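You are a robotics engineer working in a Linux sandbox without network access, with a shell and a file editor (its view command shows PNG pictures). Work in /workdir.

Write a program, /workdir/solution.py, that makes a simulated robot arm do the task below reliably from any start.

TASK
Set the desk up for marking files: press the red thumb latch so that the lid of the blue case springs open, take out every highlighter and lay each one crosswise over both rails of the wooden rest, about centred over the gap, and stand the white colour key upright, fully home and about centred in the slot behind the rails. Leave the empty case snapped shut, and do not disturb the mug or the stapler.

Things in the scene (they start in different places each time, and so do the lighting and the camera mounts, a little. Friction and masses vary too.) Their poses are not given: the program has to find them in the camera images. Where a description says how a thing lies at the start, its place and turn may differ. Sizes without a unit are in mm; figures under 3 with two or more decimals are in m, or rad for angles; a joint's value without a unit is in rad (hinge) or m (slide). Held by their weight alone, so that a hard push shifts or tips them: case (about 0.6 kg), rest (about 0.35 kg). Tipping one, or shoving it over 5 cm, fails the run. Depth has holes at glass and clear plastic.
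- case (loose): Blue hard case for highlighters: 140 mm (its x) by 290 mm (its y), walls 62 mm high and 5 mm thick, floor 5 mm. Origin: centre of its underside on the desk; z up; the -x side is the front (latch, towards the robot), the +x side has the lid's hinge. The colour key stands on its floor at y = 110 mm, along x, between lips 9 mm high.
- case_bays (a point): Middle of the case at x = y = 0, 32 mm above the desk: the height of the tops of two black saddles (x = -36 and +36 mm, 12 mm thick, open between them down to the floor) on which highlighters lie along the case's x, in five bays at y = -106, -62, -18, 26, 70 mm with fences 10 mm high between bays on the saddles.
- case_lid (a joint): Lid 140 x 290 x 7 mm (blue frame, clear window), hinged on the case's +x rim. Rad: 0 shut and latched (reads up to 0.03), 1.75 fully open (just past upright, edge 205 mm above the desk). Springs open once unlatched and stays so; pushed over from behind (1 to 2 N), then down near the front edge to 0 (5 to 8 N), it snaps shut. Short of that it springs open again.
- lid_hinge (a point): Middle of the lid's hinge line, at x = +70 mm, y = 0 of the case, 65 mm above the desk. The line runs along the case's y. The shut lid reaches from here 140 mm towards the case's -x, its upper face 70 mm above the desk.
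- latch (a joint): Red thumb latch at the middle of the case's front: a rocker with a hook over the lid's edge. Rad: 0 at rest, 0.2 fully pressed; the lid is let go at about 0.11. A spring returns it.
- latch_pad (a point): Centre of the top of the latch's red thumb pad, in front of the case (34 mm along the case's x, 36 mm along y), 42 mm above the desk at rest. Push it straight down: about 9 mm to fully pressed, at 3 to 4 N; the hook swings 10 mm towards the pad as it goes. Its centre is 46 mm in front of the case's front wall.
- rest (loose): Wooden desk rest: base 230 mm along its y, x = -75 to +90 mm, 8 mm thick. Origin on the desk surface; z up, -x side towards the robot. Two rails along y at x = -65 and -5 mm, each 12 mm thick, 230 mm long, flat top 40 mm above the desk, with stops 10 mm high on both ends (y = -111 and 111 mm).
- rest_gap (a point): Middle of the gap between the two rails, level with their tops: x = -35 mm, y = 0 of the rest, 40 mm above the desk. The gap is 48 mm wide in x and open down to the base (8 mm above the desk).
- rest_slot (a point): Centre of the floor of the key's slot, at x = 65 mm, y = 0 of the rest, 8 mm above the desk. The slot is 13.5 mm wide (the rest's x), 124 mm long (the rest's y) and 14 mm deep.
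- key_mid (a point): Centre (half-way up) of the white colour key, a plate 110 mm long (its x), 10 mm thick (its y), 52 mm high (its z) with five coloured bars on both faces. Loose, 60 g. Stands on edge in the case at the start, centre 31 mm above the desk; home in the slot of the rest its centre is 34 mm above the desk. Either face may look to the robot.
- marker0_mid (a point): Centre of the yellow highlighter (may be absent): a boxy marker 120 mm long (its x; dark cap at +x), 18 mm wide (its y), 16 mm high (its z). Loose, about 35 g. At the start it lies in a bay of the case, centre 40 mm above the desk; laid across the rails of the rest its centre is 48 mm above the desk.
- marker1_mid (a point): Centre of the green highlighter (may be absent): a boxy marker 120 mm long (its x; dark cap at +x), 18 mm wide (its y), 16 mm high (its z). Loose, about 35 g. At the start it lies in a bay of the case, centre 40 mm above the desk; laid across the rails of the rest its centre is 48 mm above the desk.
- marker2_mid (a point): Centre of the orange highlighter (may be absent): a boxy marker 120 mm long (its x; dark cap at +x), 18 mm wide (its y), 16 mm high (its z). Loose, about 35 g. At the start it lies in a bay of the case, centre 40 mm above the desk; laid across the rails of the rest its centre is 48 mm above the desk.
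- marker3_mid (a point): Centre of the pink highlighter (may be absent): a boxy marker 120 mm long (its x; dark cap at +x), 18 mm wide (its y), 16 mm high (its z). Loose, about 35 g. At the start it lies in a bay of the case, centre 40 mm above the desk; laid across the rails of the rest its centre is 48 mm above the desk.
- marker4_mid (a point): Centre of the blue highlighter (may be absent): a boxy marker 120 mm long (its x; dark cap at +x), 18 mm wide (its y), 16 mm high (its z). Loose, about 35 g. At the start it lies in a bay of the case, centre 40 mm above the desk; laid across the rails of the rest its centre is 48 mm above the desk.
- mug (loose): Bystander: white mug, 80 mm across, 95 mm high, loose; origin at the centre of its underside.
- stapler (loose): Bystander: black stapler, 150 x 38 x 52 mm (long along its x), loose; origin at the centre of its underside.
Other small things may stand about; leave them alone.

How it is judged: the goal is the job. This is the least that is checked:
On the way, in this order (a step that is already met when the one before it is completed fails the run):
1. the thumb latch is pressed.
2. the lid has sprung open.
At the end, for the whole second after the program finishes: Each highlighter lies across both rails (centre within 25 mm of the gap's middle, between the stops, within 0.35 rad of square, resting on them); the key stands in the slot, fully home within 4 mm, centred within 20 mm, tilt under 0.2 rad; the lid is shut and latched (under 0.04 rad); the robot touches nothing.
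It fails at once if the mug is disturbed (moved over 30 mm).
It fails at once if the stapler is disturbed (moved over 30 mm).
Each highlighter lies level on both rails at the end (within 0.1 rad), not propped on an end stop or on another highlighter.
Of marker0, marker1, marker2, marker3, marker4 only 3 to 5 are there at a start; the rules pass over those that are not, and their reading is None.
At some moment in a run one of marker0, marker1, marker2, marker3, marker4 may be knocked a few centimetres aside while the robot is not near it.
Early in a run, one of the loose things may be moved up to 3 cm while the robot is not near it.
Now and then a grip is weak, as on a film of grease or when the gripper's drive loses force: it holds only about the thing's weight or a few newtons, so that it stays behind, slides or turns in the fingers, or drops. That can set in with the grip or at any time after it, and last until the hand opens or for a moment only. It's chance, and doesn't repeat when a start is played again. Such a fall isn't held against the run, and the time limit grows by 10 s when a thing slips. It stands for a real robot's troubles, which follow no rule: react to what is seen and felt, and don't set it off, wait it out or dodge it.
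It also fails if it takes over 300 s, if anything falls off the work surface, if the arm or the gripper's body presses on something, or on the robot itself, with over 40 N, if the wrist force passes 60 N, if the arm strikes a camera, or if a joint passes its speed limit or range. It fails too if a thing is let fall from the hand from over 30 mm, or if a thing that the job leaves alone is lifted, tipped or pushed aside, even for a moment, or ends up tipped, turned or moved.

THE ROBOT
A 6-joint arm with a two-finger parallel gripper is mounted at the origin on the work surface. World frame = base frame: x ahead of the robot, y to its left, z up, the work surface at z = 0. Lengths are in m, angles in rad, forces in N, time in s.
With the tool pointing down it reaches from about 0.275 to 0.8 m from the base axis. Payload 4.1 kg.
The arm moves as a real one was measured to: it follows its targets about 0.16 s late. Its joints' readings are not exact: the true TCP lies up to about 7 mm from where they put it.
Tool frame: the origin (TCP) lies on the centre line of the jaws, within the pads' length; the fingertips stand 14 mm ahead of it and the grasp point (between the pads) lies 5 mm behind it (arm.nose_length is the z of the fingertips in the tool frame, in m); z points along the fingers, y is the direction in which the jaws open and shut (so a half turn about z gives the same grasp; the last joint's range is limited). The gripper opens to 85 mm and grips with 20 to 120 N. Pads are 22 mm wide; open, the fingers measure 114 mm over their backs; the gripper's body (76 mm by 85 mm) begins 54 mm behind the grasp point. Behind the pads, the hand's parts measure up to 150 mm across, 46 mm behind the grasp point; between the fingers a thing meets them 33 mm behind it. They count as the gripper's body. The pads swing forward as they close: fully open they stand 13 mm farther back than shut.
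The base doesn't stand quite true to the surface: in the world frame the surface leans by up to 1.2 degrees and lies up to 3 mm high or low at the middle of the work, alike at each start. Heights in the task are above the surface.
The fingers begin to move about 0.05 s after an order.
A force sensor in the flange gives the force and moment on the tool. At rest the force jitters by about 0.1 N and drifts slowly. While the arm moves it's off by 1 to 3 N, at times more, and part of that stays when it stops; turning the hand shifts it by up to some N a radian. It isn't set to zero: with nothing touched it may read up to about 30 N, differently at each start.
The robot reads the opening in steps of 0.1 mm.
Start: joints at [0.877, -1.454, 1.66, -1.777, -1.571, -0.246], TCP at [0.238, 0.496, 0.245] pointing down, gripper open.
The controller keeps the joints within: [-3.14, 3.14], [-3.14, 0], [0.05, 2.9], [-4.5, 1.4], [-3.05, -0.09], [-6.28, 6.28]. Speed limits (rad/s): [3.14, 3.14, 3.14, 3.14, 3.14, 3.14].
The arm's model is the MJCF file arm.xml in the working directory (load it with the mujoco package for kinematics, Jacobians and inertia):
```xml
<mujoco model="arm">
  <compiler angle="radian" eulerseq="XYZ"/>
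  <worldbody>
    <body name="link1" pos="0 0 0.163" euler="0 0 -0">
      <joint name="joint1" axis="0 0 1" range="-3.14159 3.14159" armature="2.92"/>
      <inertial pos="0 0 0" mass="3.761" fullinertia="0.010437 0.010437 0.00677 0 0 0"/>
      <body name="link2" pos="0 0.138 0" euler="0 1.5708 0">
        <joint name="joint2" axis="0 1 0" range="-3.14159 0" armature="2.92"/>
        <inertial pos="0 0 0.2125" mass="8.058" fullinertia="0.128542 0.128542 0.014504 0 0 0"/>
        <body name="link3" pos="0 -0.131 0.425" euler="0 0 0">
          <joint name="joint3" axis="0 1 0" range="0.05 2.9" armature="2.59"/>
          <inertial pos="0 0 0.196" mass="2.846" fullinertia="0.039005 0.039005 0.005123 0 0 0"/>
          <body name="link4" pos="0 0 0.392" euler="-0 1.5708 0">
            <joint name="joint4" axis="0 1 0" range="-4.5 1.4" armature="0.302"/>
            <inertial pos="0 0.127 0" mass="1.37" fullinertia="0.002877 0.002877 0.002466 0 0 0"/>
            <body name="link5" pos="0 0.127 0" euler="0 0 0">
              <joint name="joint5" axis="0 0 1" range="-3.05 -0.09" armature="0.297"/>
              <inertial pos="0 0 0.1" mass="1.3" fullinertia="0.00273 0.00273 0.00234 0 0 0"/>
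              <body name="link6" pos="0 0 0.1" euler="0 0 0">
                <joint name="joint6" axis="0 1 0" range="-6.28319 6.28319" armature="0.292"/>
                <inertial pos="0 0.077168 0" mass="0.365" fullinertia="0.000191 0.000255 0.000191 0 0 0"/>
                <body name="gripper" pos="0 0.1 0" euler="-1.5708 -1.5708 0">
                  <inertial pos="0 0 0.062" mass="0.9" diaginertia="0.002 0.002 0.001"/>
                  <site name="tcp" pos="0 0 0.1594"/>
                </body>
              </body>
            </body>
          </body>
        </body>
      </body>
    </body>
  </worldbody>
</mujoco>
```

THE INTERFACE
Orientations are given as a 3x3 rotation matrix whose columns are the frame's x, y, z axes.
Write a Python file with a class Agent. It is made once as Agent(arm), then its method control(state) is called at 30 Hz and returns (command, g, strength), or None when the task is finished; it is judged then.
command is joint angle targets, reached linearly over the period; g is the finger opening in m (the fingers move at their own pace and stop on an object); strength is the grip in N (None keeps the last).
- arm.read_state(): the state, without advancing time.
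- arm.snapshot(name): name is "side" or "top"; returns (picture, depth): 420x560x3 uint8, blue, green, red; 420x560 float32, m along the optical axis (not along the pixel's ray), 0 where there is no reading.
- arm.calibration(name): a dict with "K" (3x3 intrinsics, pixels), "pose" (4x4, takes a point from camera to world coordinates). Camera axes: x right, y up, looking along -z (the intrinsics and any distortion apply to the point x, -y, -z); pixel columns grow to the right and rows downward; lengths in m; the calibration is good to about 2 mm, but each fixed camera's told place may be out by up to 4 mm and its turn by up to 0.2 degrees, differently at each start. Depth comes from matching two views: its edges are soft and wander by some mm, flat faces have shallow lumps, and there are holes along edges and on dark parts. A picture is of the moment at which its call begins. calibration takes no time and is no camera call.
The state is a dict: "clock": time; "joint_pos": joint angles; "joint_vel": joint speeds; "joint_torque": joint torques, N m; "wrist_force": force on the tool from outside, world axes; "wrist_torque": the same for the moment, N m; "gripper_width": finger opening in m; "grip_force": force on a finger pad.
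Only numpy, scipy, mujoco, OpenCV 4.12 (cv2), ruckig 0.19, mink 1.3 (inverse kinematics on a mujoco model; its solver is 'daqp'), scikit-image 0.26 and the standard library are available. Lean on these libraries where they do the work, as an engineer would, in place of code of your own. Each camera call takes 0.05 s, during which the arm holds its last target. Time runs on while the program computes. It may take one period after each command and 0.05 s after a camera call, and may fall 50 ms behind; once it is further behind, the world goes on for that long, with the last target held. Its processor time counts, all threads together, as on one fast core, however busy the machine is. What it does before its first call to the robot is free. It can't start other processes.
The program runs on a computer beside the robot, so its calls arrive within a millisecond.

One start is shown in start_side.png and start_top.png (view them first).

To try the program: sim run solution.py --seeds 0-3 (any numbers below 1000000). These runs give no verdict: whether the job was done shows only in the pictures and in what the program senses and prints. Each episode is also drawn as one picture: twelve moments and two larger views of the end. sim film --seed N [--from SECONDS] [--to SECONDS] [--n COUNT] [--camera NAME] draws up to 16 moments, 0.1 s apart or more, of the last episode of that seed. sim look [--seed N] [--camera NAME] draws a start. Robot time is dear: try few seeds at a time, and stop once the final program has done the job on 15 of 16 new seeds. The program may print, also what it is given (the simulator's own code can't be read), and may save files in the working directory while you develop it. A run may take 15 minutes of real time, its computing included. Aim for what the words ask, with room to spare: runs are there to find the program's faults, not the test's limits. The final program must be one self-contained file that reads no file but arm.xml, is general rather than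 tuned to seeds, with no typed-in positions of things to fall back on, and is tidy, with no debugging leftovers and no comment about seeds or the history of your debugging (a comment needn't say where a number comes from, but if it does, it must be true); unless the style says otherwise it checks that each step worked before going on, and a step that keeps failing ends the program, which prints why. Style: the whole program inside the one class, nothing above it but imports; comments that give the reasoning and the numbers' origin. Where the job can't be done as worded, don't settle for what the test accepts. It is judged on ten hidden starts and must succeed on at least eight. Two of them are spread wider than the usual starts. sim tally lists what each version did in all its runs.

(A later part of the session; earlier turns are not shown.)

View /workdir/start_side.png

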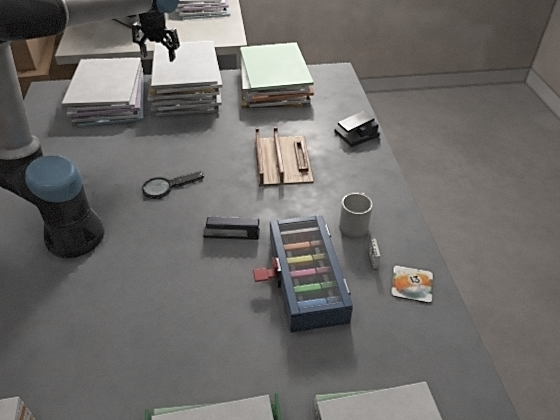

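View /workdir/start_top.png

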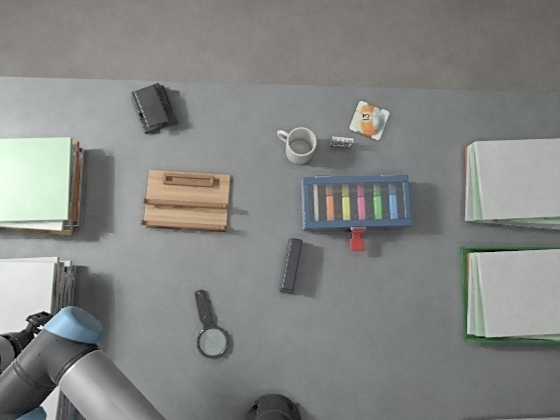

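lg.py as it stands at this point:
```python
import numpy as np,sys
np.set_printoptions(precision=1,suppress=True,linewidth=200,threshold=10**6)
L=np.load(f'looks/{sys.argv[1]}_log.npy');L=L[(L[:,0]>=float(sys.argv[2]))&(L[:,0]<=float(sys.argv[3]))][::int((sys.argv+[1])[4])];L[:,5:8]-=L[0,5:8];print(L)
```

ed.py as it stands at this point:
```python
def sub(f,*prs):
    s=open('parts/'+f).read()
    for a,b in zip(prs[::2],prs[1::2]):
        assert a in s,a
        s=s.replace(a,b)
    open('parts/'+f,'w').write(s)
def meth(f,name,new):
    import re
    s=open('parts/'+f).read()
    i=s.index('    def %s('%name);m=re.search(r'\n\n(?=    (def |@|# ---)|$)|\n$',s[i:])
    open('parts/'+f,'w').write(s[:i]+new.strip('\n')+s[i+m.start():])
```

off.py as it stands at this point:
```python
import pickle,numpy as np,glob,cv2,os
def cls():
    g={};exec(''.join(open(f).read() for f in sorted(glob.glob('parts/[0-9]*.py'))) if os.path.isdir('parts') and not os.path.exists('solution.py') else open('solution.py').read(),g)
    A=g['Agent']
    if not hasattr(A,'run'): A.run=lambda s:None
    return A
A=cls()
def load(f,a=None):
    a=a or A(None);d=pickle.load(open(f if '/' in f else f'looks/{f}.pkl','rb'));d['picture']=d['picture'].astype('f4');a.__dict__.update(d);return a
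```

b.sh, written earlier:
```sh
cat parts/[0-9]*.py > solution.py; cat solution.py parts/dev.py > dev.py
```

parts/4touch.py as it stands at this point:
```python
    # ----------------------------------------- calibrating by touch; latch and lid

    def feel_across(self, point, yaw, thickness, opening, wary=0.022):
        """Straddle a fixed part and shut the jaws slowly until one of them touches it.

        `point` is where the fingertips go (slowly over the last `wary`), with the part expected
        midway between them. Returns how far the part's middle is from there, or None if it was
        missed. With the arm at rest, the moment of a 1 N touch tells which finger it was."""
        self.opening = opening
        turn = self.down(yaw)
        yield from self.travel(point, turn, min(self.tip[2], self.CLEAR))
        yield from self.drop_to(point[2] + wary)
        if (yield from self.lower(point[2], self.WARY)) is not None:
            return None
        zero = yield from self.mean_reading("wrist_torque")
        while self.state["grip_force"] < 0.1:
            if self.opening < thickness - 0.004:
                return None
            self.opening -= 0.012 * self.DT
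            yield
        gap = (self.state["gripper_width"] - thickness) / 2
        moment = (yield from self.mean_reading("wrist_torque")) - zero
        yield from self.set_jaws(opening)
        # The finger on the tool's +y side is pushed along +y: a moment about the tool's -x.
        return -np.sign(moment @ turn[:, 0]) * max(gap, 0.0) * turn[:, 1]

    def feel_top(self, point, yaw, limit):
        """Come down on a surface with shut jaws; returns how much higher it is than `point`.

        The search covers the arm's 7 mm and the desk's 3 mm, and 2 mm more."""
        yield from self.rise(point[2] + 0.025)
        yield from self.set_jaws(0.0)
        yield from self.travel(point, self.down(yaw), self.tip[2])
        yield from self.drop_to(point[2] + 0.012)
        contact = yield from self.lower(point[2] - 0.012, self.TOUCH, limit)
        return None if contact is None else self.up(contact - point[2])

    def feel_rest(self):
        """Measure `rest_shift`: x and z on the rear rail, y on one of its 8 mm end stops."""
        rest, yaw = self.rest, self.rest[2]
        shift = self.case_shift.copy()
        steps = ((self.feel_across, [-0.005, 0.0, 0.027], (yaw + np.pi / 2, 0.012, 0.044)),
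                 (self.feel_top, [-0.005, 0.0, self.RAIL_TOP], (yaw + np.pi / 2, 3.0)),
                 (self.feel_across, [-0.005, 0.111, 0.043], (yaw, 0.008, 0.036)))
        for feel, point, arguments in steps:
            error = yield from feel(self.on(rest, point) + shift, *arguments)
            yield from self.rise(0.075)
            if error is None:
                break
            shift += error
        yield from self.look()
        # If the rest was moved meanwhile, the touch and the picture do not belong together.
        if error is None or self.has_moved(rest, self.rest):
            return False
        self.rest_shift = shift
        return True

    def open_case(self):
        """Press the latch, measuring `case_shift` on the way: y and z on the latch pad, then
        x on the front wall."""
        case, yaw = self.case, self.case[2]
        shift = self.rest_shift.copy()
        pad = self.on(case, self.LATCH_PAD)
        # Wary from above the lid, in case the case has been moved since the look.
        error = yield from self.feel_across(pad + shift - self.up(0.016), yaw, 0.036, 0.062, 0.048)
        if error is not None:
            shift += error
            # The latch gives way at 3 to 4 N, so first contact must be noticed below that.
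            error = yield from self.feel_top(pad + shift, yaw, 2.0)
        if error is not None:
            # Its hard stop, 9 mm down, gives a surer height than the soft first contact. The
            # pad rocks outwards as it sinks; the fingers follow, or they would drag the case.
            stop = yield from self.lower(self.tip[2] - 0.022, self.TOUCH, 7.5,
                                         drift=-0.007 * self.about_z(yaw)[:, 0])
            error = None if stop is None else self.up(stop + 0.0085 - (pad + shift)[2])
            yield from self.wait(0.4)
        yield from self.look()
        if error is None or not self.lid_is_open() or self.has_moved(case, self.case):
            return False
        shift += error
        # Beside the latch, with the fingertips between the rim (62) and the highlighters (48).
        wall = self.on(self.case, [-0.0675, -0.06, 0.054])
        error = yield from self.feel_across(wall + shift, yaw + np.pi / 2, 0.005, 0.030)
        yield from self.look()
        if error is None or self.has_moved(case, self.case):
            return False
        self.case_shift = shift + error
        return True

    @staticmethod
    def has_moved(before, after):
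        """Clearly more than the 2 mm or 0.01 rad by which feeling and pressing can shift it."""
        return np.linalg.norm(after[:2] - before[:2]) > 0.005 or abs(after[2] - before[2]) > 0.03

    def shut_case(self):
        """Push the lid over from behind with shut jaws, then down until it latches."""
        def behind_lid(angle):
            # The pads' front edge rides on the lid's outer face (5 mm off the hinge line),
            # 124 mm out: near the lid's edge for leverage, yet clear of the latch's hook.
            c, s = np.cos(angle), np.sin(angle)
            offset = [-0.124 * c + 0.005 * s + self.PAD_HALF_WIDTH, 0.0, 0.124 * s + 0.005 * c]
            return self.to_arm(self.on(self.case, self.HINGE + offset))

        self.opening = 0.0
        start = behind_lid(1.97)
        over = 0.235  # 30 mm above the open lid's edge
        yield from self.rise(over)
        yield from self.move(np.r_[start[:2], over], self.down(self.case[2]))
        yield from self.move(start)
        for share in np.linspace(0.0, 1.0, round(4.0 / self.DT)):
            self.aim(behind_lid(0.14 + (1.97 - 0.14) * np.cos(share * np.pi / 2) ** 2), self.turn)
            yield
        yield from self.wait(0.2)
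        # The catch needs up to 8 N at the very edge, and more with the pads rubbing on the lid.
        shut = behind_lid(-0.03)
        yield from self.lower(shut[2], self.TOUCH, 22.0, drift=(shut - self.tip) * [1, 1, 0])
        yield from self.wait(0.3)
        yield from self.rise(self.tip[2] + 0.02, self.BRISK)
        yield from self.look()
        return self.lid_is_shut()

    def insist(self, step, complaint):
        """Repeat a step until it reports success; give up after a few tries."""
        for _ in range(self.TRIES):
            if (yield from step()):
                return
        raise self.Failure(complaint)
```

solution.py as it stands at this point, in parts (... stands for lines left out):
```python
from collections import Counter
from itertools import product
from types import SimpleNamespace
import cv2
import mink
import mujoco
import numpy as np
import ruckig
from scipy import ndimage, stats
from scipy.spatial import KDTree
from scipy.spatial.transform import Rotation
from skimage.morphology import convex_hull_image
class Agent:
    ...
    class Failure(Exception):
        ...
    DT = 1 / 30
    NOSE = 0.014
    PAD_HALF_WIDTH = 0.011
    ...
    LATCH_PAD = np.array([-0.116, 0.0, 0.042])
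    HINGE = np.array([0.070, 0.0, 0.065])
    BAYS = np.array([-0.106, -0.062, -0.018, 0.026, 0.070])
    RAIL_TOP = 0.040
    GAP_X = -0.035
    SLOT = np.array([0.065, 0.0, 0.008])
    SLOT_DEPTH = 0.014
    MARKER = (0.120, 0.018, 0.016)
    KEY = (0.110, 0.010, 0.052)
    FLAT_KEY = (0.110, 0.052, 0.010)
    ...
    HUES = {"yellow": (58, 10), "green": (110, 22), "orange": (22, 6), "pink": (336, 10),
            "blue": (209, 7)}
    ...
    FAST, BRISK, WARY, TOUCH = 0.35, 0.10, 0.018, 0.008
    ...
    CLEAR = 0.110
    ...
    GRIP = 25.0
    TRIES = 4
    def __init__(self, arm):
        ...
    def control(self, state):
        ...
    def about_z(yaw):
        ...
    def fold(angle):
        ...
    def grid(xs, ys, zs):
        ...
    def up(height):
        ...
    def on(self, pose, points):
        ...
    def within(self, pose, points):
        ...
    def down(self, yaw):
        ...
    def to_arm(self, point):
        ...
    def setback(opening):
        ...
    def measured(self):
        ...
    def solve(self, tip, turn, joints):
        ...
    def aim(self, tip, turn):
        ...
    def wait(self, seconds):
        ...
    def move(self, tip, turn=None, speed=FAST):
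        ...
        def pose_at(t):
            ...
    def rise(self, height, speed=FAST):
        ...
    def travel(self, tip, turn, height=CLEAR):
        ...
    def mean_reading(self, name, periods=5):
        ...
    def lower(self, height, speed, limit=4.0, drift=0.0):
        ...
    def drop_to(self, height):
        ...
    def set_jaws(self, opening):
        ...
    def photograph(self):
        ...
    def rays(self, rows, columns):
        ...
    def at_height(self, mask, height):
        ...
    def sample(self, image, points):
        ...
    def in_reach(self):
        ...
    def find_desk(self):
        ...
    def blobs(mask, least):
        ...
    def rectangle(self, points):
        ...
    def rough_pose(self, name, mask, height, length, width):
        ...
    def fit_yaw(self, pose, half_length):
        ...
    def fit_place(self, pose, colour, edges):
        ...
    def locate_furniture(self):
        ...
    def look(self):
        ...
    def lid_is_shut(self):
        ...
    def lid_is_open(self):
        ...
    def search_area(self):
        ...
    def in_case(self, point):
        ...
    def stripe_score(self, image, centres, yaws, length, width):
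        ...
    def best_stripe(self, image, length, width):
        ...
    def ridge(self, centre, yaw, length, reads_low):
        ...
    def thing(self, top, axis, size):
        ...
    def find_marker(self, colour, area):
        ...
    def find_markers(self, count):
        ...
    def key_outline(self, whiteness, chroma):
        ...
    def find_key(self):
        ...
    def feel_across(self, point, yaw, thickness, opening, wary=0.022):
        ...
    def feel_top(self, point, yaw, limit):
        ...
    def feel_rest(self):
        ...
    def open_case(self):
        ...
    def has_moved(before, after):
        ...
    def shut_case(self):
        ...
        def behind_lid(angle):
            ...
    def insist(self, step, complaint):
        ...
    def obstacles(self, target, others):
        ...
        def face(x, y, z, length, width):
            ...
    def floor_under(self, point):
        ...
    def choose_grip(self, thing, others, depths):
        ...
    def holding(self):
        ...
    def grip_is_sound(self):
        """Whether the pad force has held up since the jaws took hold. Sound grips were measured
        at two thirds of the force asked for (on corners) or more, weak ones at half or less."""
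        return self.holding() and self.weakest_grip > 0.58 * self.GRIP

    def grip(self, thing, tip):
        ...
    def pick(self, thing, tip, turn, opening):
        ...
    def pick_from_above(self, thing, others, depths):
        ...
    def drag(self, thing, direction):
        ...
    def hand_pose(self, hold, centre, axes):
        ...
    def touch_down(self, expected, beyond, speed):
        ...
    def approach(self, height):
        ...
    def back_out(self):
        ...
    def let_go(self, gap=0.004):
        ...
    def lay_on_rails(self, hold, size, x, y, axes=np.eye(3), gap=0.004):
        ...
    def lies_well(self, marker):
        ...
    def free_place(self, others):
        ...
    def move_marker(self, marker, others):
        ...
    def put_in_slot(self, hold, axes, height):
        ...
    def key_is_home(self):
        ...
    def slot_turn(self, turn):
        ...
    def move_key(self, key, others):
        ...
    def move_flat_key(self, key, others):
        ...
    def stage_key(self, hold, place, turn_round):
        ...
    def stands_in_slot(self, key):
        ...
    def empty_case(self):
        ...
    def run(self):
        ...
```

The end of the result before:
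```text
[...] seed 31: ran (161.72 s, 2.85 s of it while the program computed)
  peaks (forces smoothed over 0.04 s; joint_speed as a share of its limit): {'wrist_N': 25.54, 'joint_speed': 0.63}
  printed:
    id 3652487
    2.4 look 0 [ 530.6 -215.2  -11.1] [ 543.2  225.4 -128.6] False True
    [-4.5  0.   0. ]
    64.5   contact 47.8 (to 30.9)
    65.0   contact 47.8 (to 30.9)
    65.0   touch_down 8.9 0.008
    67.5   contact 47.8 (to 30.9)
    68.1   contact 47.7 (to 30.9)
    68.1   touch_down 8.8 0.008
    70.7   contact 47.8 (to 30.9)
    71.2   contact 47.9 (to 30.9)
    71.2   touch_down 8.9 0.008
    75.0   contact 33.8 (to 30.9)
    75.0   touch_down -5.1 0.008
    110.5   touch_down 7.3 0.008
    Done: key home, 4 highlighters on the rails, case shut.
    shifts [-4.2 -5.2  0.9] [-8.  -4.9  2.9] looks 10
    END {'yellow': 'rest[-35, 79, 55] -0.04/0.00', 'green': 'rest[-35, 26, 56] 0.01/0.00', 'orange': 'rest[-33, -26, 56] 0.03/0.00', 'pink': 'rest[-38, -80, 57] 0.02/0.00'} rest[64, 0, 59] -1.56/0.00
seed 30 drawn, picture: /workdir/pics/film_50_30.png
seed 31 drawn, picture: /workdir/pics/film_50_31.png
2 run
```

```bash
cd /workdir; python lg.py 3652487 53 57 5;python lg.py 3652487 73.5 80.5 12; python lg.py 3652487 101 110.6 9
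```

```text
[[  53.   524.8 -110.5   76.2   68.4    0.     0.     0.    24.    24.     0. ]
 [  53.2  524.7 -110.5   69.4   68.4   -0.2   -0.1    0.1   24.    24.     0. ]
 [  53.3  524.8 -110.5   68.5   68.4   -0.2   -0.6    0.9   24.    24.     0. ]
 [  53.5  524.8 -110.5   68.4   66.8   -0.1   -0.2    0.9   24.    24.     0. ]
 [  53.7  524.8 -110.5   66.9   63.8   -0.6   -0.6    0.9   24.    24.     0. ]
 [  53.8  524.8 -110.5   64.1   60.8   -0.6   -0.6    0.6   24.    24.     0. ]
 [  54.   524.8 -110.5   61.1   57.8   -0.2    0.1    0.    24.    24.     0. ]
 [  54.2  524.8 -110.5   58.1   54.8    0.3   -0.4    0.6   24.    24.     0. ]
 [  54.3  524.8 -110.5   55.1   51.8   -1.    -0.7    1.3   24.    24.     0. ]
 [  54.5  524.8 -110.5   52.1   48.8   -0.4    0.2    1.1   24.    24.     0. ]
 [  54.7  524.8 -110.5   49.1   45.8   -0.6   -0.8    1.2   24.    24.     0. ]
 [  54.8  524.8 -110.5   46.1   42.8   -0.4   -1.3    1.1   24.    24.     0. ]
 [  55.   524.8 -110.5   43.1   39.8    0.    -0.3    1.1   24.    24.     0. ]
 [  55.2  524.8 -110.5   40.1   37.4    0.5   -0.3    1.1   24.    24.     0. ]
 [  55.3  524.8 -110.5   37.9   37.4   -0.7    0.1    1.1   24.    24.     0. ]
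 [  55.5  524.8 -110.5   37.4   37.4   -0.6    0.2    0.8   24.    24.     0. ]
 [  55.7  524.8 -110.5   37.4   37.4   -0.2    0.1    1.1    0.    22.6    0. ]
 [  55.8  524.8 -110.6   37.4   37.4   -0.4   -1.1    0.6    0.     9.4   27.8]
 [  56.   524.8 -110.6   37.4   37.4   -0.    -0.6    0.9    0.     9.4   27.8]
 [  56.2  524.8 -110.6   37.4   37.8   -0.3   -0.7    0.7    0.     9.4   27.8]
 [  56.3  524.7 -110.6   38.5   49.    -0.5   -0.6   -1.4    0.     9.4   27.6]
 [  56.5  524.7 -110.5   48.1   57.3    0.2    1.5   -0.5    0.     9.4   27.5]
 [  56.7  524.9 -110.5   55.9   57.4   -0.7    0.4   -0.4    0.     9.6   19.8]
 [  56.8  524.8 -110.5   57.2   57.8   -0.9    0.2   -0.5    0.     9.6   18. ]]
[[ 73.5 604.3 211.6  49.8  47.7   0.    0.    0.    0.    9.6  25.2]
 [ 73.9 604.3 211.6  45.   42.9   0.1  -0.8  -0.1   0.    9.6  25.2]
 [ 74.3 604.3 211.6  40.2  38.1  -0.2  -0.6  -1.1   0.    9.6  25.2]
 [ 74.7 604.3 211.6  35.4  33.3  -1.   -0.3  -0.3   0.    9.6  25.2]
 [ 75.1 604.3 211.6  34.2  34.4  -0.6  -0.6   1.1  21.6  10.9   0. ]
 [ 75.5 604.3 211.6  34.6  40.2  -0.5  -0.6   0.9  21.6  21.5   0. ]
 [ 75.9 604.4 211.6  61.1  69.4  -0.6  -1.2   0.9  21.6  21.5   0. ]
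 [ 76.3 604.3 211.6  77.   85.8  -0.2  -0.8  -0.4  21.6  21.5   0. ]
 [ 76.7 604.3 211.6  85.9  85.9  -0.5  -0.5   0.7   0.    0.    0. ]
 [ 77.1 603.9 212.2  84.2  79.    0.3  -0.9   1.    0.    0.    0. ]
 [ 77.5 603.8 212.2  79.   78.9  -0.   -0.4   0.5   0.    0.    0. ]
 [ 77.9 603.9 212.2  77.1  75.   -0.6   0.    0.3   0.    0.    0. ]
 [ 78.3 603.8 212.2  72.4  70.2  -0.3   0.2   0.3   0.    0.    0. ]
 [ 78.7 603.8 212.2  67.6  65.4  -0.2  -0.8   1.4   0.    0.    0. ]
 [ 79.1 603.8 212.2  62.8  60.6   0.2  -0.6   1.6   0.    0.    0. ]
 [ 79.5 603.9 212.2  61.2  61.8   0.6  -0.9   1.1   0.    0.    0. ]
 [ 79.9 603.8 212.2  92.3 144.9  -0.5  -0.7  -1.1   0.    0.    0. ]
 [ 80.3 604.4 212.3 190.7 200.   -0.5  -0.7   2.1   0.    0.    0. ]]
[[ 101.   519.7 -237.6   69.3   69.     0.     0.     0.    32.    32.     0. ]
 [ 101.3  519.8 -237.7   68.8   66.8    0.6   -0.4    0.6   32.    32.     0. ]
 [ 101.6  519.8 -237.7   64.7   61.4    0.1   -0.4    1.    32.    32.     0. ]
 [ 101.9  519.8 -237.7   59.3   56.    -0.6    0.1    0.9   32.    32.     0. ]
 [ 102.2  519.8 -237.7   53.9   50.6   -0.8    0.1   -0.1   32.    32.     0. ]
 [ 102.5  519.8 -237.7   48.5   45.2   -0.5    0.9    1.    32.    32.     0. ]
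 [ 102.8  519.8 -237.7   43.1   39.8   -1.    -0.6    1.    32.    32.     0. ]
 [ 103.1  519.8 -237.6   37.9   36.8   -0.4   -0.2   -0.3   32.    32.     0. ]
 [ 103.4  519.8 -237.7   36.8   36.8    0.    -0.1   -0.3   32.    32.     0. ]
 [ 103.7  519.9 -237.7   36.9   36.8   -0.7    0.2    1.2    0.    17.3   26.4]
 [ 104.   519.9 -237.7   36.9   36.8   -0.3    0.     1.1    0.    17.3   26.4]
 [ 104.3  519.6 -237.6   40.7   53.8   -0.4   -1.6   -0.8    0.    17.3   26.2]
 [ 104.6  519.9 -237.7   55.8   56.8   -0.4   -0.    -0.2    0.    17.3   26.2]
 [ 104.9  519.7 -237.6   57.9   72.3   -0.9    0.3   -0.9    0.    17.3   26.2]
 [ 105.2  519.9 -237.8   93.   112.1   -1.2   -0.7    0.6    0.    17.3   26.2]
 [ 105.5  519.8 -237.2  112.   112.6   -1.2   -0.8   -0.3    0.    17.3   26.2]
 [ 105.8  519.2 -197.4  112.6  112.6   -0.8   -2.4   -0.2    0.    17.3   26.2]
 [ 106.1  517.6  -98.4  112.7  112.6    0.6    0.6    1.6    0.    17.3   26.2]
 [ 106.4  515.4    6.3  112.7  112.6   -0.8   -0.4    1.1    0.    17.3   26.2]
 [ 106.7  513.1  111.1  112.7  112.6    0.2    1.1    1.     0.    17.3   26.2]
 [ 107.   510.8  211.   112.7  112.6   -0.1   -0.1   -0.9    0.    17.3   26.2]
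 [ 107.3  509.2  249.3  112.6  109.5   -1.5    0.4   -0.2    0.    17.3   26.2]
 [ 107.6  509.4  251.1   92.9   67.3   -0.3    0.2    1.     0.    17.3   26.2]
 [ 107.9  509.   251.    64.2   62.6   -1.3   -0.9    0.3    0.    17.3   26.2]
 [ 108.2  509.1  251.1   62.6   62.3   -1.3   -0.1    0.3    0.    17.3   26.2]
 [ 108.5  509.1  251.1   60.1   56.9   -1.1   -0.2    0.4    0.    17.3   26.2]
 [ 108.8  509.1  251.1   54.8   51.5   -1.    -0.7    0.2    0.    17.3   26.2]
 [ 109.1  509.4  251.2   49.8   50.9   -6.    -1.    17.5    0.    17.    31.5]
 [ 109.4  509.2  251.1   50.8   50.6   -1.2   -0.4    0.4    0.    17.    29.5]
 [ 109.7  509.4  251.2   50.    50.5   -3.4   -0.2    9.     0.    17.    30.5]
 [ 110.   509.2  251.1   50.5   50.2   -0.7    0.4    1.1    0.    17.    29.6]
 [ 110.3  509.5  251.2   49.9   50.4   -4.    -0.3   10.2    0.    17.    30.7]]
```

```bash
cd /workdir; python lg.py 3652487 104.85 105.25 1; python - <<'E'
import numpy as np
for id,a,b in(('3652487',103.9,109),('3630650',96,102),('3652487',56.2,64.4)):
    L=np.load(f'looks/{id}_log.npy');L=L[(L[:,0]>a)&(L[:,0]<b)];print(id,L[::4,10].round().astype(int), L[0,1:4])
E
sim film --seed 31 --from 104.4 --to 109.4 --n 6
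```

```text
[[ 104.9  519.7 -237.6   56.9   63.     0.     0.     0.     0.    17.3   26.2]
 [ 104.9  519.7 -237.6   57.2   67.2   -0.3   -0.1   -0.4    0.    17.3   26.2]
 [ 104.9  519.7 -237.6   57.9   72.3   -0.     0.3    0.1    0.    17.3   26.2]
 [ 105.   519.6 -237.6   59.2   78.     0.4   -0.3   -0.4    0.    17.3   26.2]
 [ 105.   519.6 -237.5   61.2   84.1    0.9   -0.1   -1.     0.    17.3   26.2]
 [ 105.   519.6 -237.5   64.1   90.2   -0.7    0.2   -1.1    0.    17.3   26.2]
 [ 105.1  519.6 -237.5   67.8   96.    -0.7   -0.    -0.6    0.    17.3   26.2]
 [ 105.1  519.6 -237.6   72.2  101.3   -0.5    0.3   -0.1    0.    17.3   26.2]
 [ 105.1  519.7 -237.6   77.1  105.7    0.    -0.2    0.4    0.    17.3   26.2]
 [ 105.2  519.8 -237.7   82.4  109.    -0.1   -0.     0.4    0.    17.3   26.2]
 [ 105.2  519.9 -237.7   87.8  111.     0.4   -0.2    1.     0.    17.3   26.2]
 [ 105.2  519.9 -237.8   93.   112.1   -0.3   -0.8    1.5    0.    17.3   26.2]]
3652487 [26 26 26 26 26 26 26 26 26 26 26 26 26 26 26 26 26 26 26 26 26 26 26 26
 26 26 26 26 26 26 26 26 26 26 26 26 26 26  3] [ 519.85138345 -237.71627099   36.91411371]
3630650 [20 31 31 31 31 31 31 31 31 31 31 31 31 31 31 31 31 31 31 31 31 31 31 31
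 31 31 31 31 31 31 31 31 31 31 31 31 31 31 31 31 31 31 31 31 31] [ 497.93039725 -232.85014506  113.04169976]
3652487 [28 28 28 27 18 18 18 18 18 18 18 18 18 18 18 18 18 18 18 18 18 18 18 18
 18 18 18 18 18 18 18 18 18 18 18 18 18 18 18 18 18 18 18 18 18 18 18 18
 18 18 18 18 18 18 18 18 18 18 18 18 18 27] [ 524.81853307 -110.59189558   37.42027096]
picture: /workdir/pics/part_2_31.png
```

```bash
cd /workdir; python - <<'E'
from ed import *
sub('5handle.py',"or more, weak ones at half or less.","or more, most weak ones at half or less.")
sub('5handle.py','''Sound grips were measured
        at two thirds of the force asked for (on corners) or more, most weak ones at half or less."""''','''Sound grips were measured
        at two thirds of the force asked for (on corners) or more, most weak ones at half or
        less."""''')
E
sh b.sh; sim run solution.py --seeds 100-107 | grep -v drawn
```

```text
seed 100: ran (179.97 s, 3.88 s of it while the program computed)
  peaks (forces smoothed over 0.04 s; joint_speed as a share of its limit): {'wrist_N': 27.58, 'joint_speed': 0.63}
  printed:
    Done: key home, 5 highlighters on the rails, case shut.
seed 101: ran (159.43 s, 3.5 s of it while the program computed)
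  peaks (forces smoothed over 0.04 s; joint_speed as a share of its limit): {'wrist_N': 27.08, 'joint_speed': 0.63}
  printed:
    The grip is weak, empty or caught; looking again.
    The grip is weak, empty or caught; looking again.
    Done: key home, 3 highlighters on the rails, case shut.
seed 102: ran (172.5 s, 3.97 s of it while the program computed)
  peaks (forces smoothed over 0.04 s; joint_speed as a share of its limit): {'wrist_N': 27.91, 'joint_speed': 0.64}
  printed:
    Done: key home, 5 highlighters on the rails, case shut.
seed 103: ran (152.25 s, 3.35 s of it while the program computed)
  peaks (forces smoothed over 0.04 s; joint_speed as a share of its limit): {'wrist_N': 26.42, 'joint_speed': 0.64}
  printed:
    Done: key home, 4 highlighters on the rails, case shut.
seed 104: ran (137.01 s, 3.21 s of it while the program computed)
  peaks (forces smoothed over 0.04 s; joint_speed as a share of its limit): {'wrist_N': 26.75, 'joint_speed': 0.64}
  printed:
    Done: key home, 3 highlighters on the rails, case shut.
seed 105: ran (154.76 s, 3.52 s of it while the program computed)
  peaks (forces smoothed over 0.04 s; joint_speed as a share of its limit): {'wrist_N': 24.72, 'joint_speed': 0.59}
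  printed:
    Done: key home, 4 highlighters on the rails, case shut.
seed 106: ran (137.56 s, 2.79 s of it while the program computed)
  peaks (forces smoothed over 0.04 s; joint_speed as a share of its limit): {'wrist_N': 27.22, 'joint_speed': 0.63}
  printed:
    Done: key home, 3 highlighters on the rails, case shut.
seed 107: ran (156.34 s, 3.77 s of it while the program computed)
  peaks (forces smoothed over 0.04 s; joint_speed as a share of its limit): {'wrist_N': 28.09, 'joint_speed': 0.63}
  printed:
    The grip is weak, empty or caught; looking again.
    The grip is weak, empty or caught; looking again.
    Done: key home, 3 highlighters on the rails, case shut.
8 run
```

```bash
cd /workdir; sim run solution.py --seeds 108-115 | grep -v drawn; cat > m.py <<'E'
import cv2,glob,os,numpy as np
for n,r in(('a',range(100,108)),('b',range(108,116))):
    t=[]
    for s in r:
        im=cv2.imread(max(glob.glob(f'pics/film_*_{s}.png'),key=os.path.getmtime))[675:]
        x=np.hstack([im[100:370,90:510],im[100:370,780:1100]]);x=cv2.resize(x,None,fx=1.35,fy=1.35,interpolation=cv2.INTER_CUBIC);cv2.putText(x,str(s),(5,25),0,.8,(0,255,255),2);t.append(x)
    cv2.imwrite(n+'.png',np.vstack([np.hstack(t[i:i+2]) for i in(0,2,4,6)]))
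E
python m.py
```

View /workdir/a.png

View /workdir/b.png

```text
seed 108: ran (166.72 s, 4.19 s of it while the program computed)
  peaks (forces smoothed over 0.04 s; joint_speed as a share of its limit): {'wrist_N': 27.11, 'joint_speed': 0.63}
  printed:
    The grip is weak, empty or caught; looking again.
    Done: key home, 4 highlighters on the rails, case shut.
seed 109: ran (175.91 s, 3.41 s of it while the program computed)
  peaks (forces smoothed over 0.04 s; joint_speed as a share of its limit): {'wrist_N': 25.01, 'joint_speed': 0.64}
  printed:
    Done: key home, 4 highlighters on the rails, case shut.
seed 110: ran (168.16 s, 3.86 s of it while the program computed)
  peaks (forces smoothed over 0.04 s; joint_speed as a share of its limit): {'wrist_N': 27.2, 'joint_speed': 0.63}
  printed:
    Done: key home, 5 highlighters on the rails, case shut.
seed 111: ran (155.72 s, 3.48 s of it while the program computed)
  peaks (forces smoothed over 0.04 s; joint_speed as a share of its limit): {'wrist_N': 24.98, 'joint_speed': 0.63}
  printed:
    Done: key home, 4 highlighters on the rails, case shut.
seed 112: ran (157.62 s, 3.52 s of it while the program computed)
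  peaks (forces smoothed over 0.04 s; joint_speed as a share of its limit): {'wrist_N': 26.62, 'joint_speed': 0.64}
  printed:
    Done: key home, 4 highlighters on the rails, case shut.
seed 113: ran (184.17 s, 4.21 s of it while the program computed)
  peaks (forces smoothed over 0.04 s; joint_speed as a share of its limit): {'wrist_N': 26.7, 'joint_speed': 0.56}
  printed:
    The grip is weak, empty or caught; looking again.
    Done: key home, 4 highlighters on the rails, case shut.
seed 114: ran (136.12 s, 3.16 s of it while the program computed)
  peaks (forces smoothed over 0.04 s; joint_speed as a share of its limit): {'wrist_N': 28.21, 'joint_speed': 0.63}
  printed:
    Done: key home, 3 highlighters on the rails, case shut.
seed 115: ran (150.24 s, 3.51 s of it while the program computed)
  peaks (forces smoothed over 0.04 s; joint_speed as a share of its limit): {'wrist_N': 27.51, 'joint_speed': 0.64}
  printed:
    The grip is weak, empty or caught; looking again.
    Done: key home, 3 highlighters on the rails, case shut.
8 run
```

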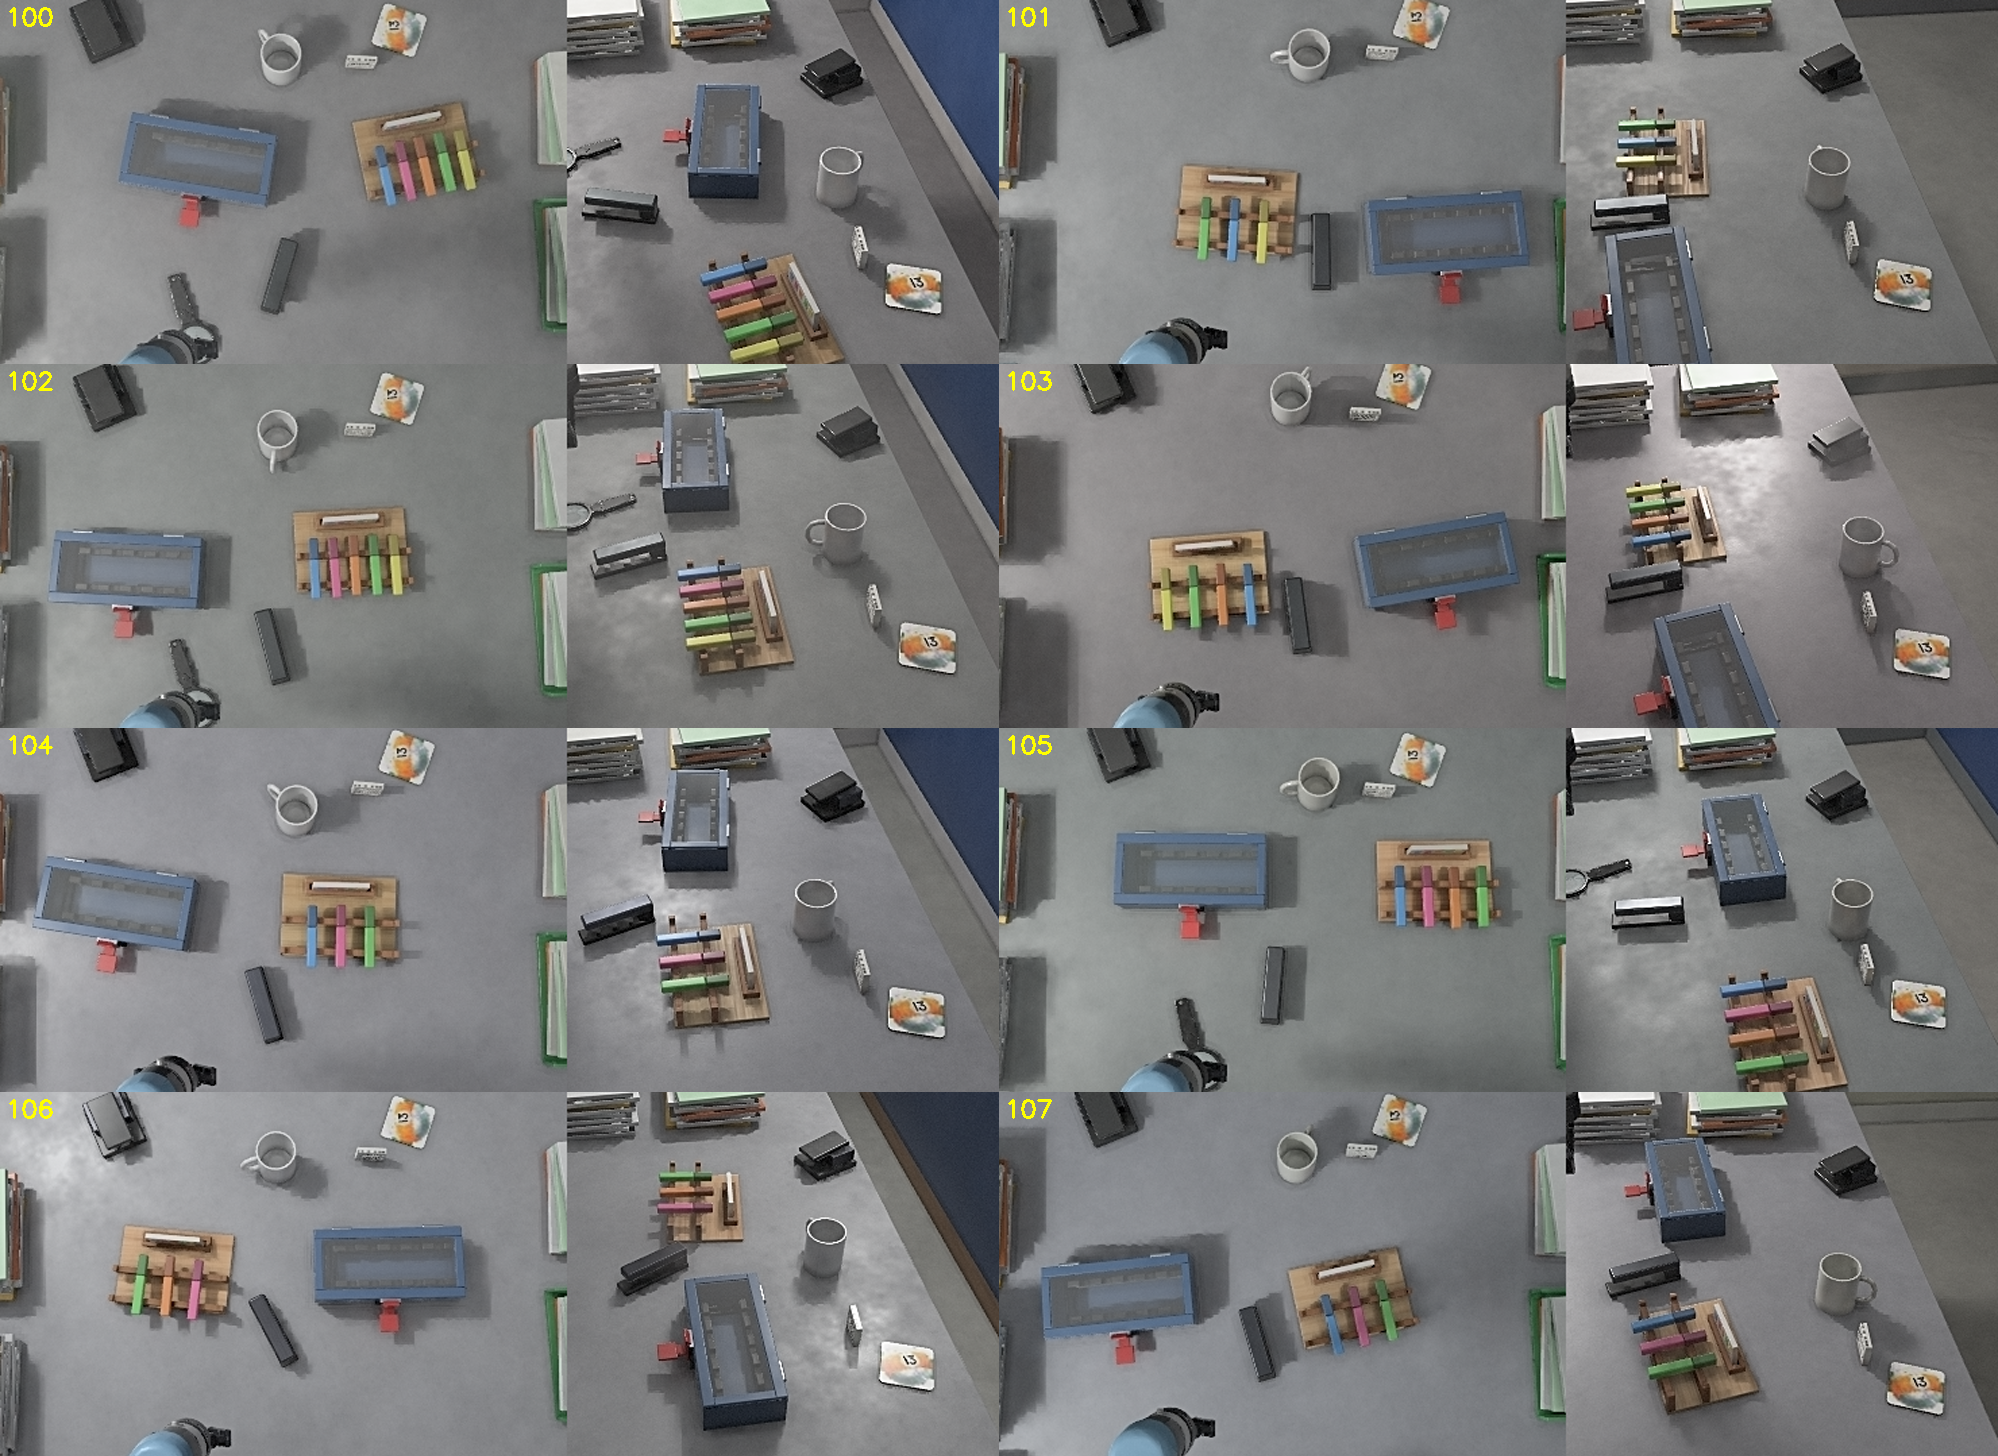

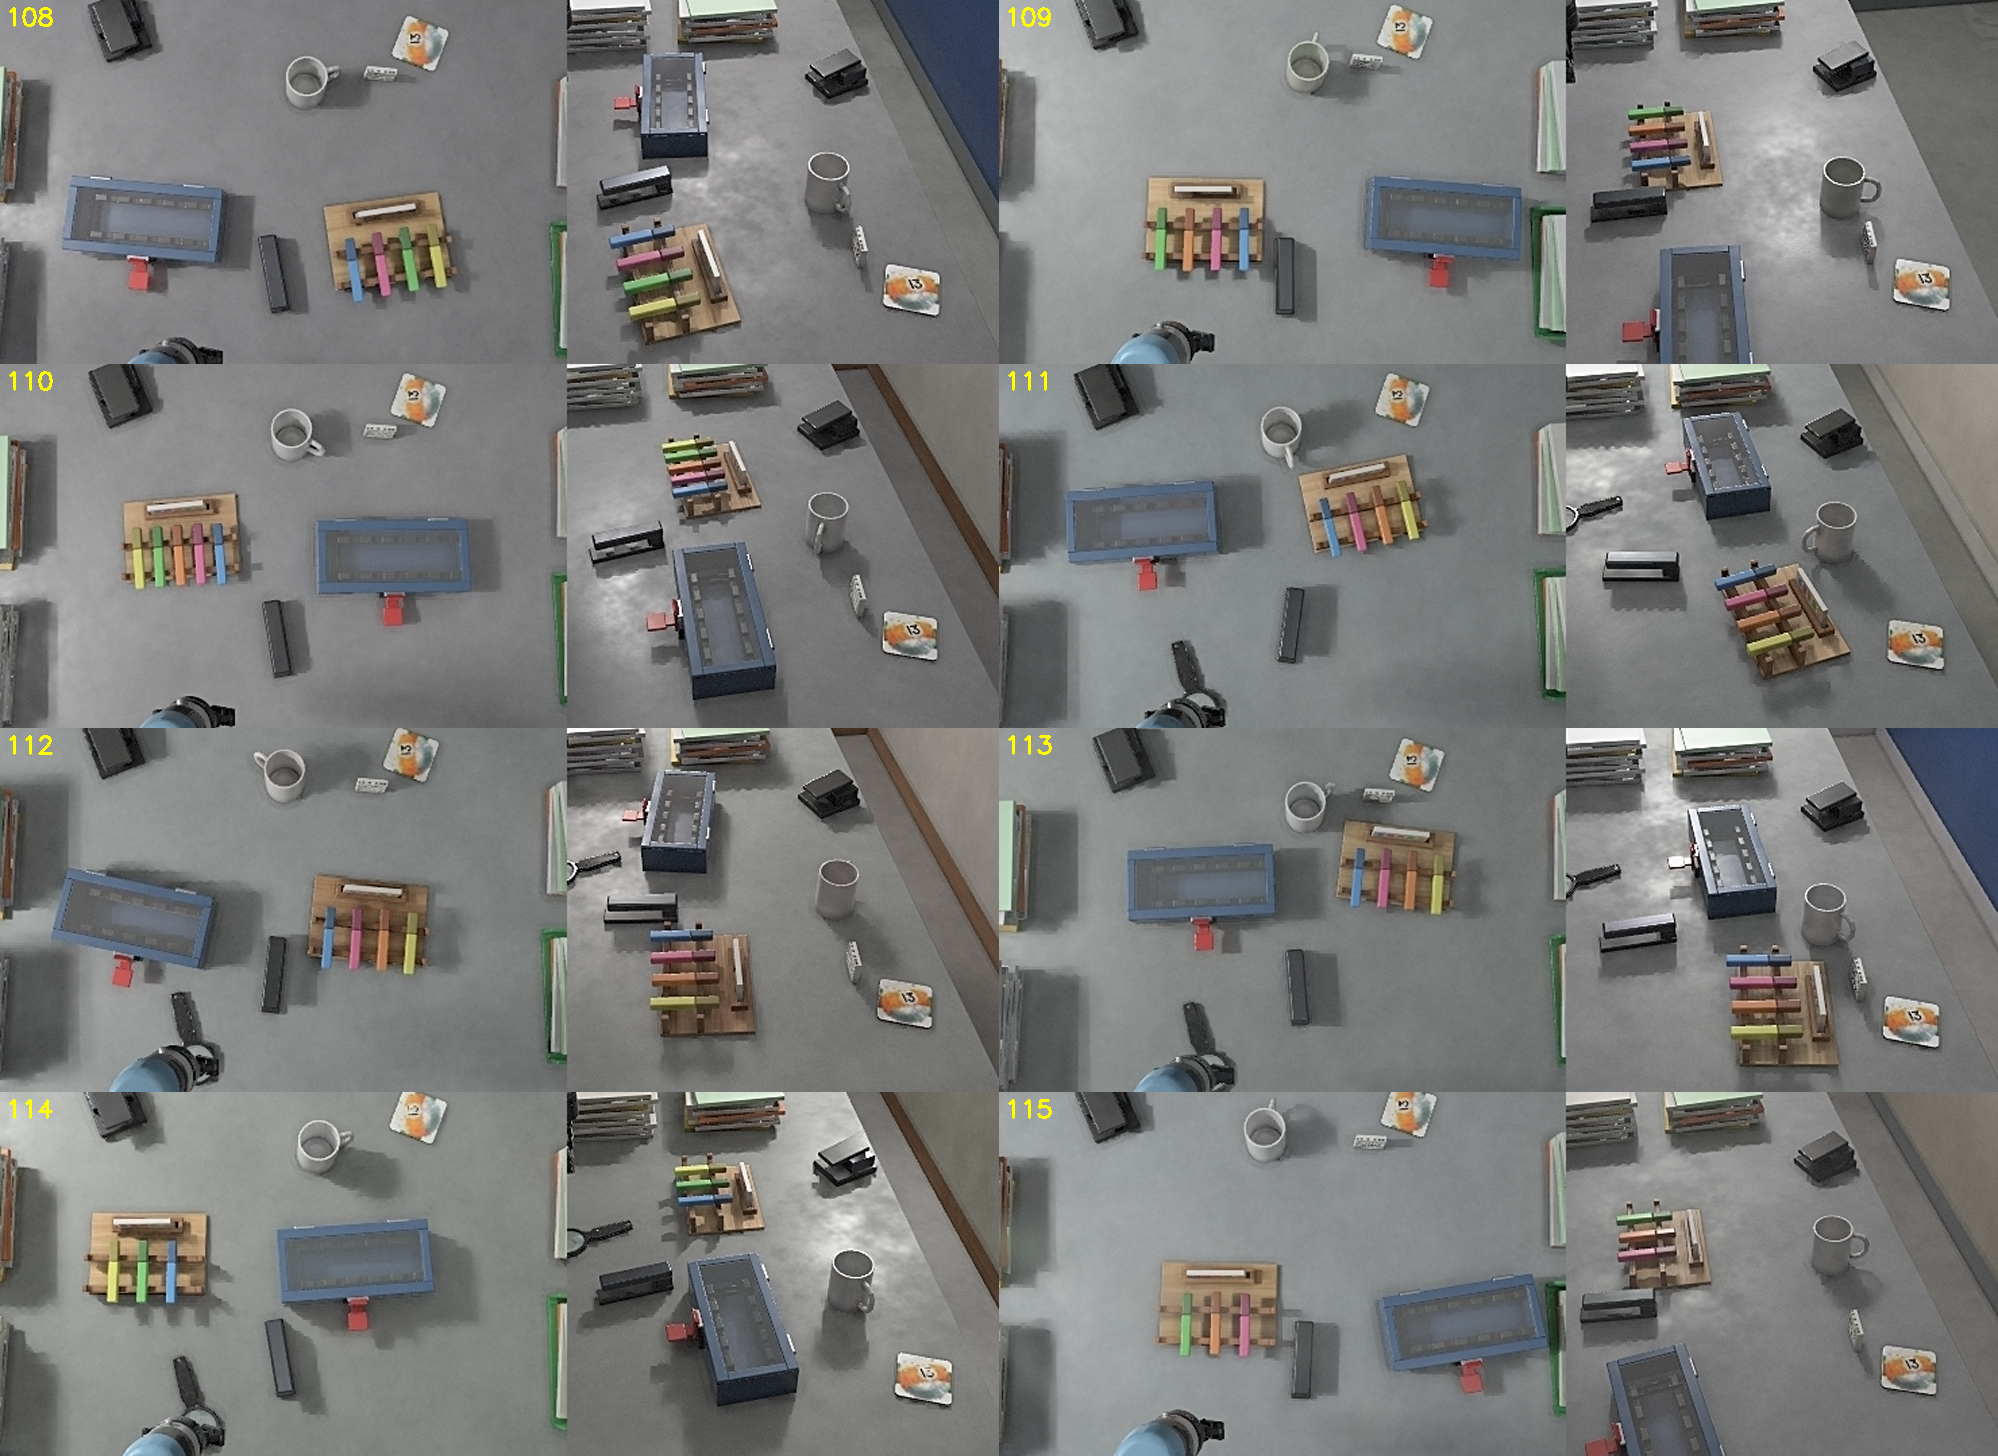

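```bash
cd /workdir; python - <<'E'
from ed import *
sub('4touch.py',"    def feel_rest(self):",'''    def room_beyond(self, pose, x, y):
        """Free desk outwards from a point of the case or rest along its y, up to 50 mm: what a
        finger needs there, with the errors. The stapler may stand closer than that."""
        xs, ys, zs = self.within(pose, self.cloud[self.in_reach()]).T
        outwards = (ys - y) * np.sign(y)
        return outwards[(np.abs(xs - x) < 0.022) & (outwards > 0) & (zs > 0.025)].min(initial=0.05)

    def feel_rest(self):''',
"""        steps = ((self.feel_across""","""        # The roomier end, judged from 15 mm off it, where the rail's own soft depth edge ends.
        end = max((1, -1), key=lambda side: self.room_beyond(rest, -0.005, side * 0.130))
        steps = ((self.feel_across""","[-0.005, 0.111, 0.043]","[-0.005, end * 0.111, 0.043]",
"""        # Wary from above the lid, in case the case has been moved since the look.
        error = yield from self.feel_across(pad + shift - self.up(0.016), yaw, 0.036, 0.062, 0.048)
""","""        if min(self.room_beyond(case, -0.122, side * 0.033) for side in (1, -1)) > 0.02:
            # Wary from above the lid, should the case have been moved since the look.
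            astride = pad + shift - self.up(0.016)
            error = yield from self.feel_across(astride, yaw, 0.036, 0.062, wary=0.048)
        else:
            # No room to straddle the pad. The rest's y serves: it was measured within 4 mm.
            yield from self.travel(pad + shift, self.down(yaw))
            error = np.zeros(3)
""")
E
sh b.sh; python - <<'E'
from off import *
for f in sorted(glob.glob('looks/*_00.pkl')):
    a=load(f);print(f[6:13],[round(1e3*a.room_beyond(*p)) for p in((a.rest,-.005,.13),(a.rest,-.005,-.13),(a.case,-.122,.033),(a.case,-.122,-.033))],end='; ')
E
cat dev.py - > dev3.py <<'E'
    def room_beyond(s,p,x,y): return 0. if y>0 else .05
E
sim run dev3.py --seeds 15
```

```text
3545920 [50, 50, 50, 50]; 3567079 [50, 50, 50, 50]; 3605642 [50, 50, 50, 50]; 3607276 [32, 50, 50, 50]; 3623912 [50, 50, 50, 50]; 3624987 [50, 50, 50, 34]; 3630650 [50, 31, 50, 50]; 3640521 [50, 50, 50, 50]; 3652487 [50, 50, 50, 50]; 3654353 [50, 50, 50, 50]; 3707767 [50, 50, 50, 50]; 3710571 [50, 50, 50, 50]; 3740709 [50, 50, 50, 50]; 3769330 [50, 50, 50, 50]; 3774883 [50, 50, 50, 50]; 3783753 [50, 50, 50, 50]; 3859364 [50, 50, 50, 50]; 3864906 [50, 50, 50, 50]; 3867244 [50, 50, 50, 50]; 3894808 [50, 50, 50, 50]; 3910756 [50, 50, 50, 50]; 3927077 [50, 50, 50, 50]; 3931821 [50, 50, 50, 50]; seed 15: ran (133.55 s, 2.9 s of it while the program computed)
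  peaks (forces smoothed over 0.04 s; joint_speed as a share of its limit): {'wrist_N': 28.39, 'joint_speed': 0.64}
  printed:
    id 3607276
    2.4 look 0 [ 439.5  288.3 -181.8] [ 434.3 -193.4  -61. ] False True
    Done: key home, 3 highlighters on the rails, case shut.
    shifts [-3.  -4.9  1. ] [ 2.5 -5.9 -0.8] looks 9
    END {'yellow': 'rest[-40, -55, 56] 0.01/0.00', 'green': 'rest[-33, 1, 55] -0.01/0.00', 'blue': 'rest[-41, 56, 57] -0.02/0.00'} rest[64, 3, 59] -1.56/-0.00
seed 15 drawn, picture: /workdir/pics/film_67_15.png
1 run
```

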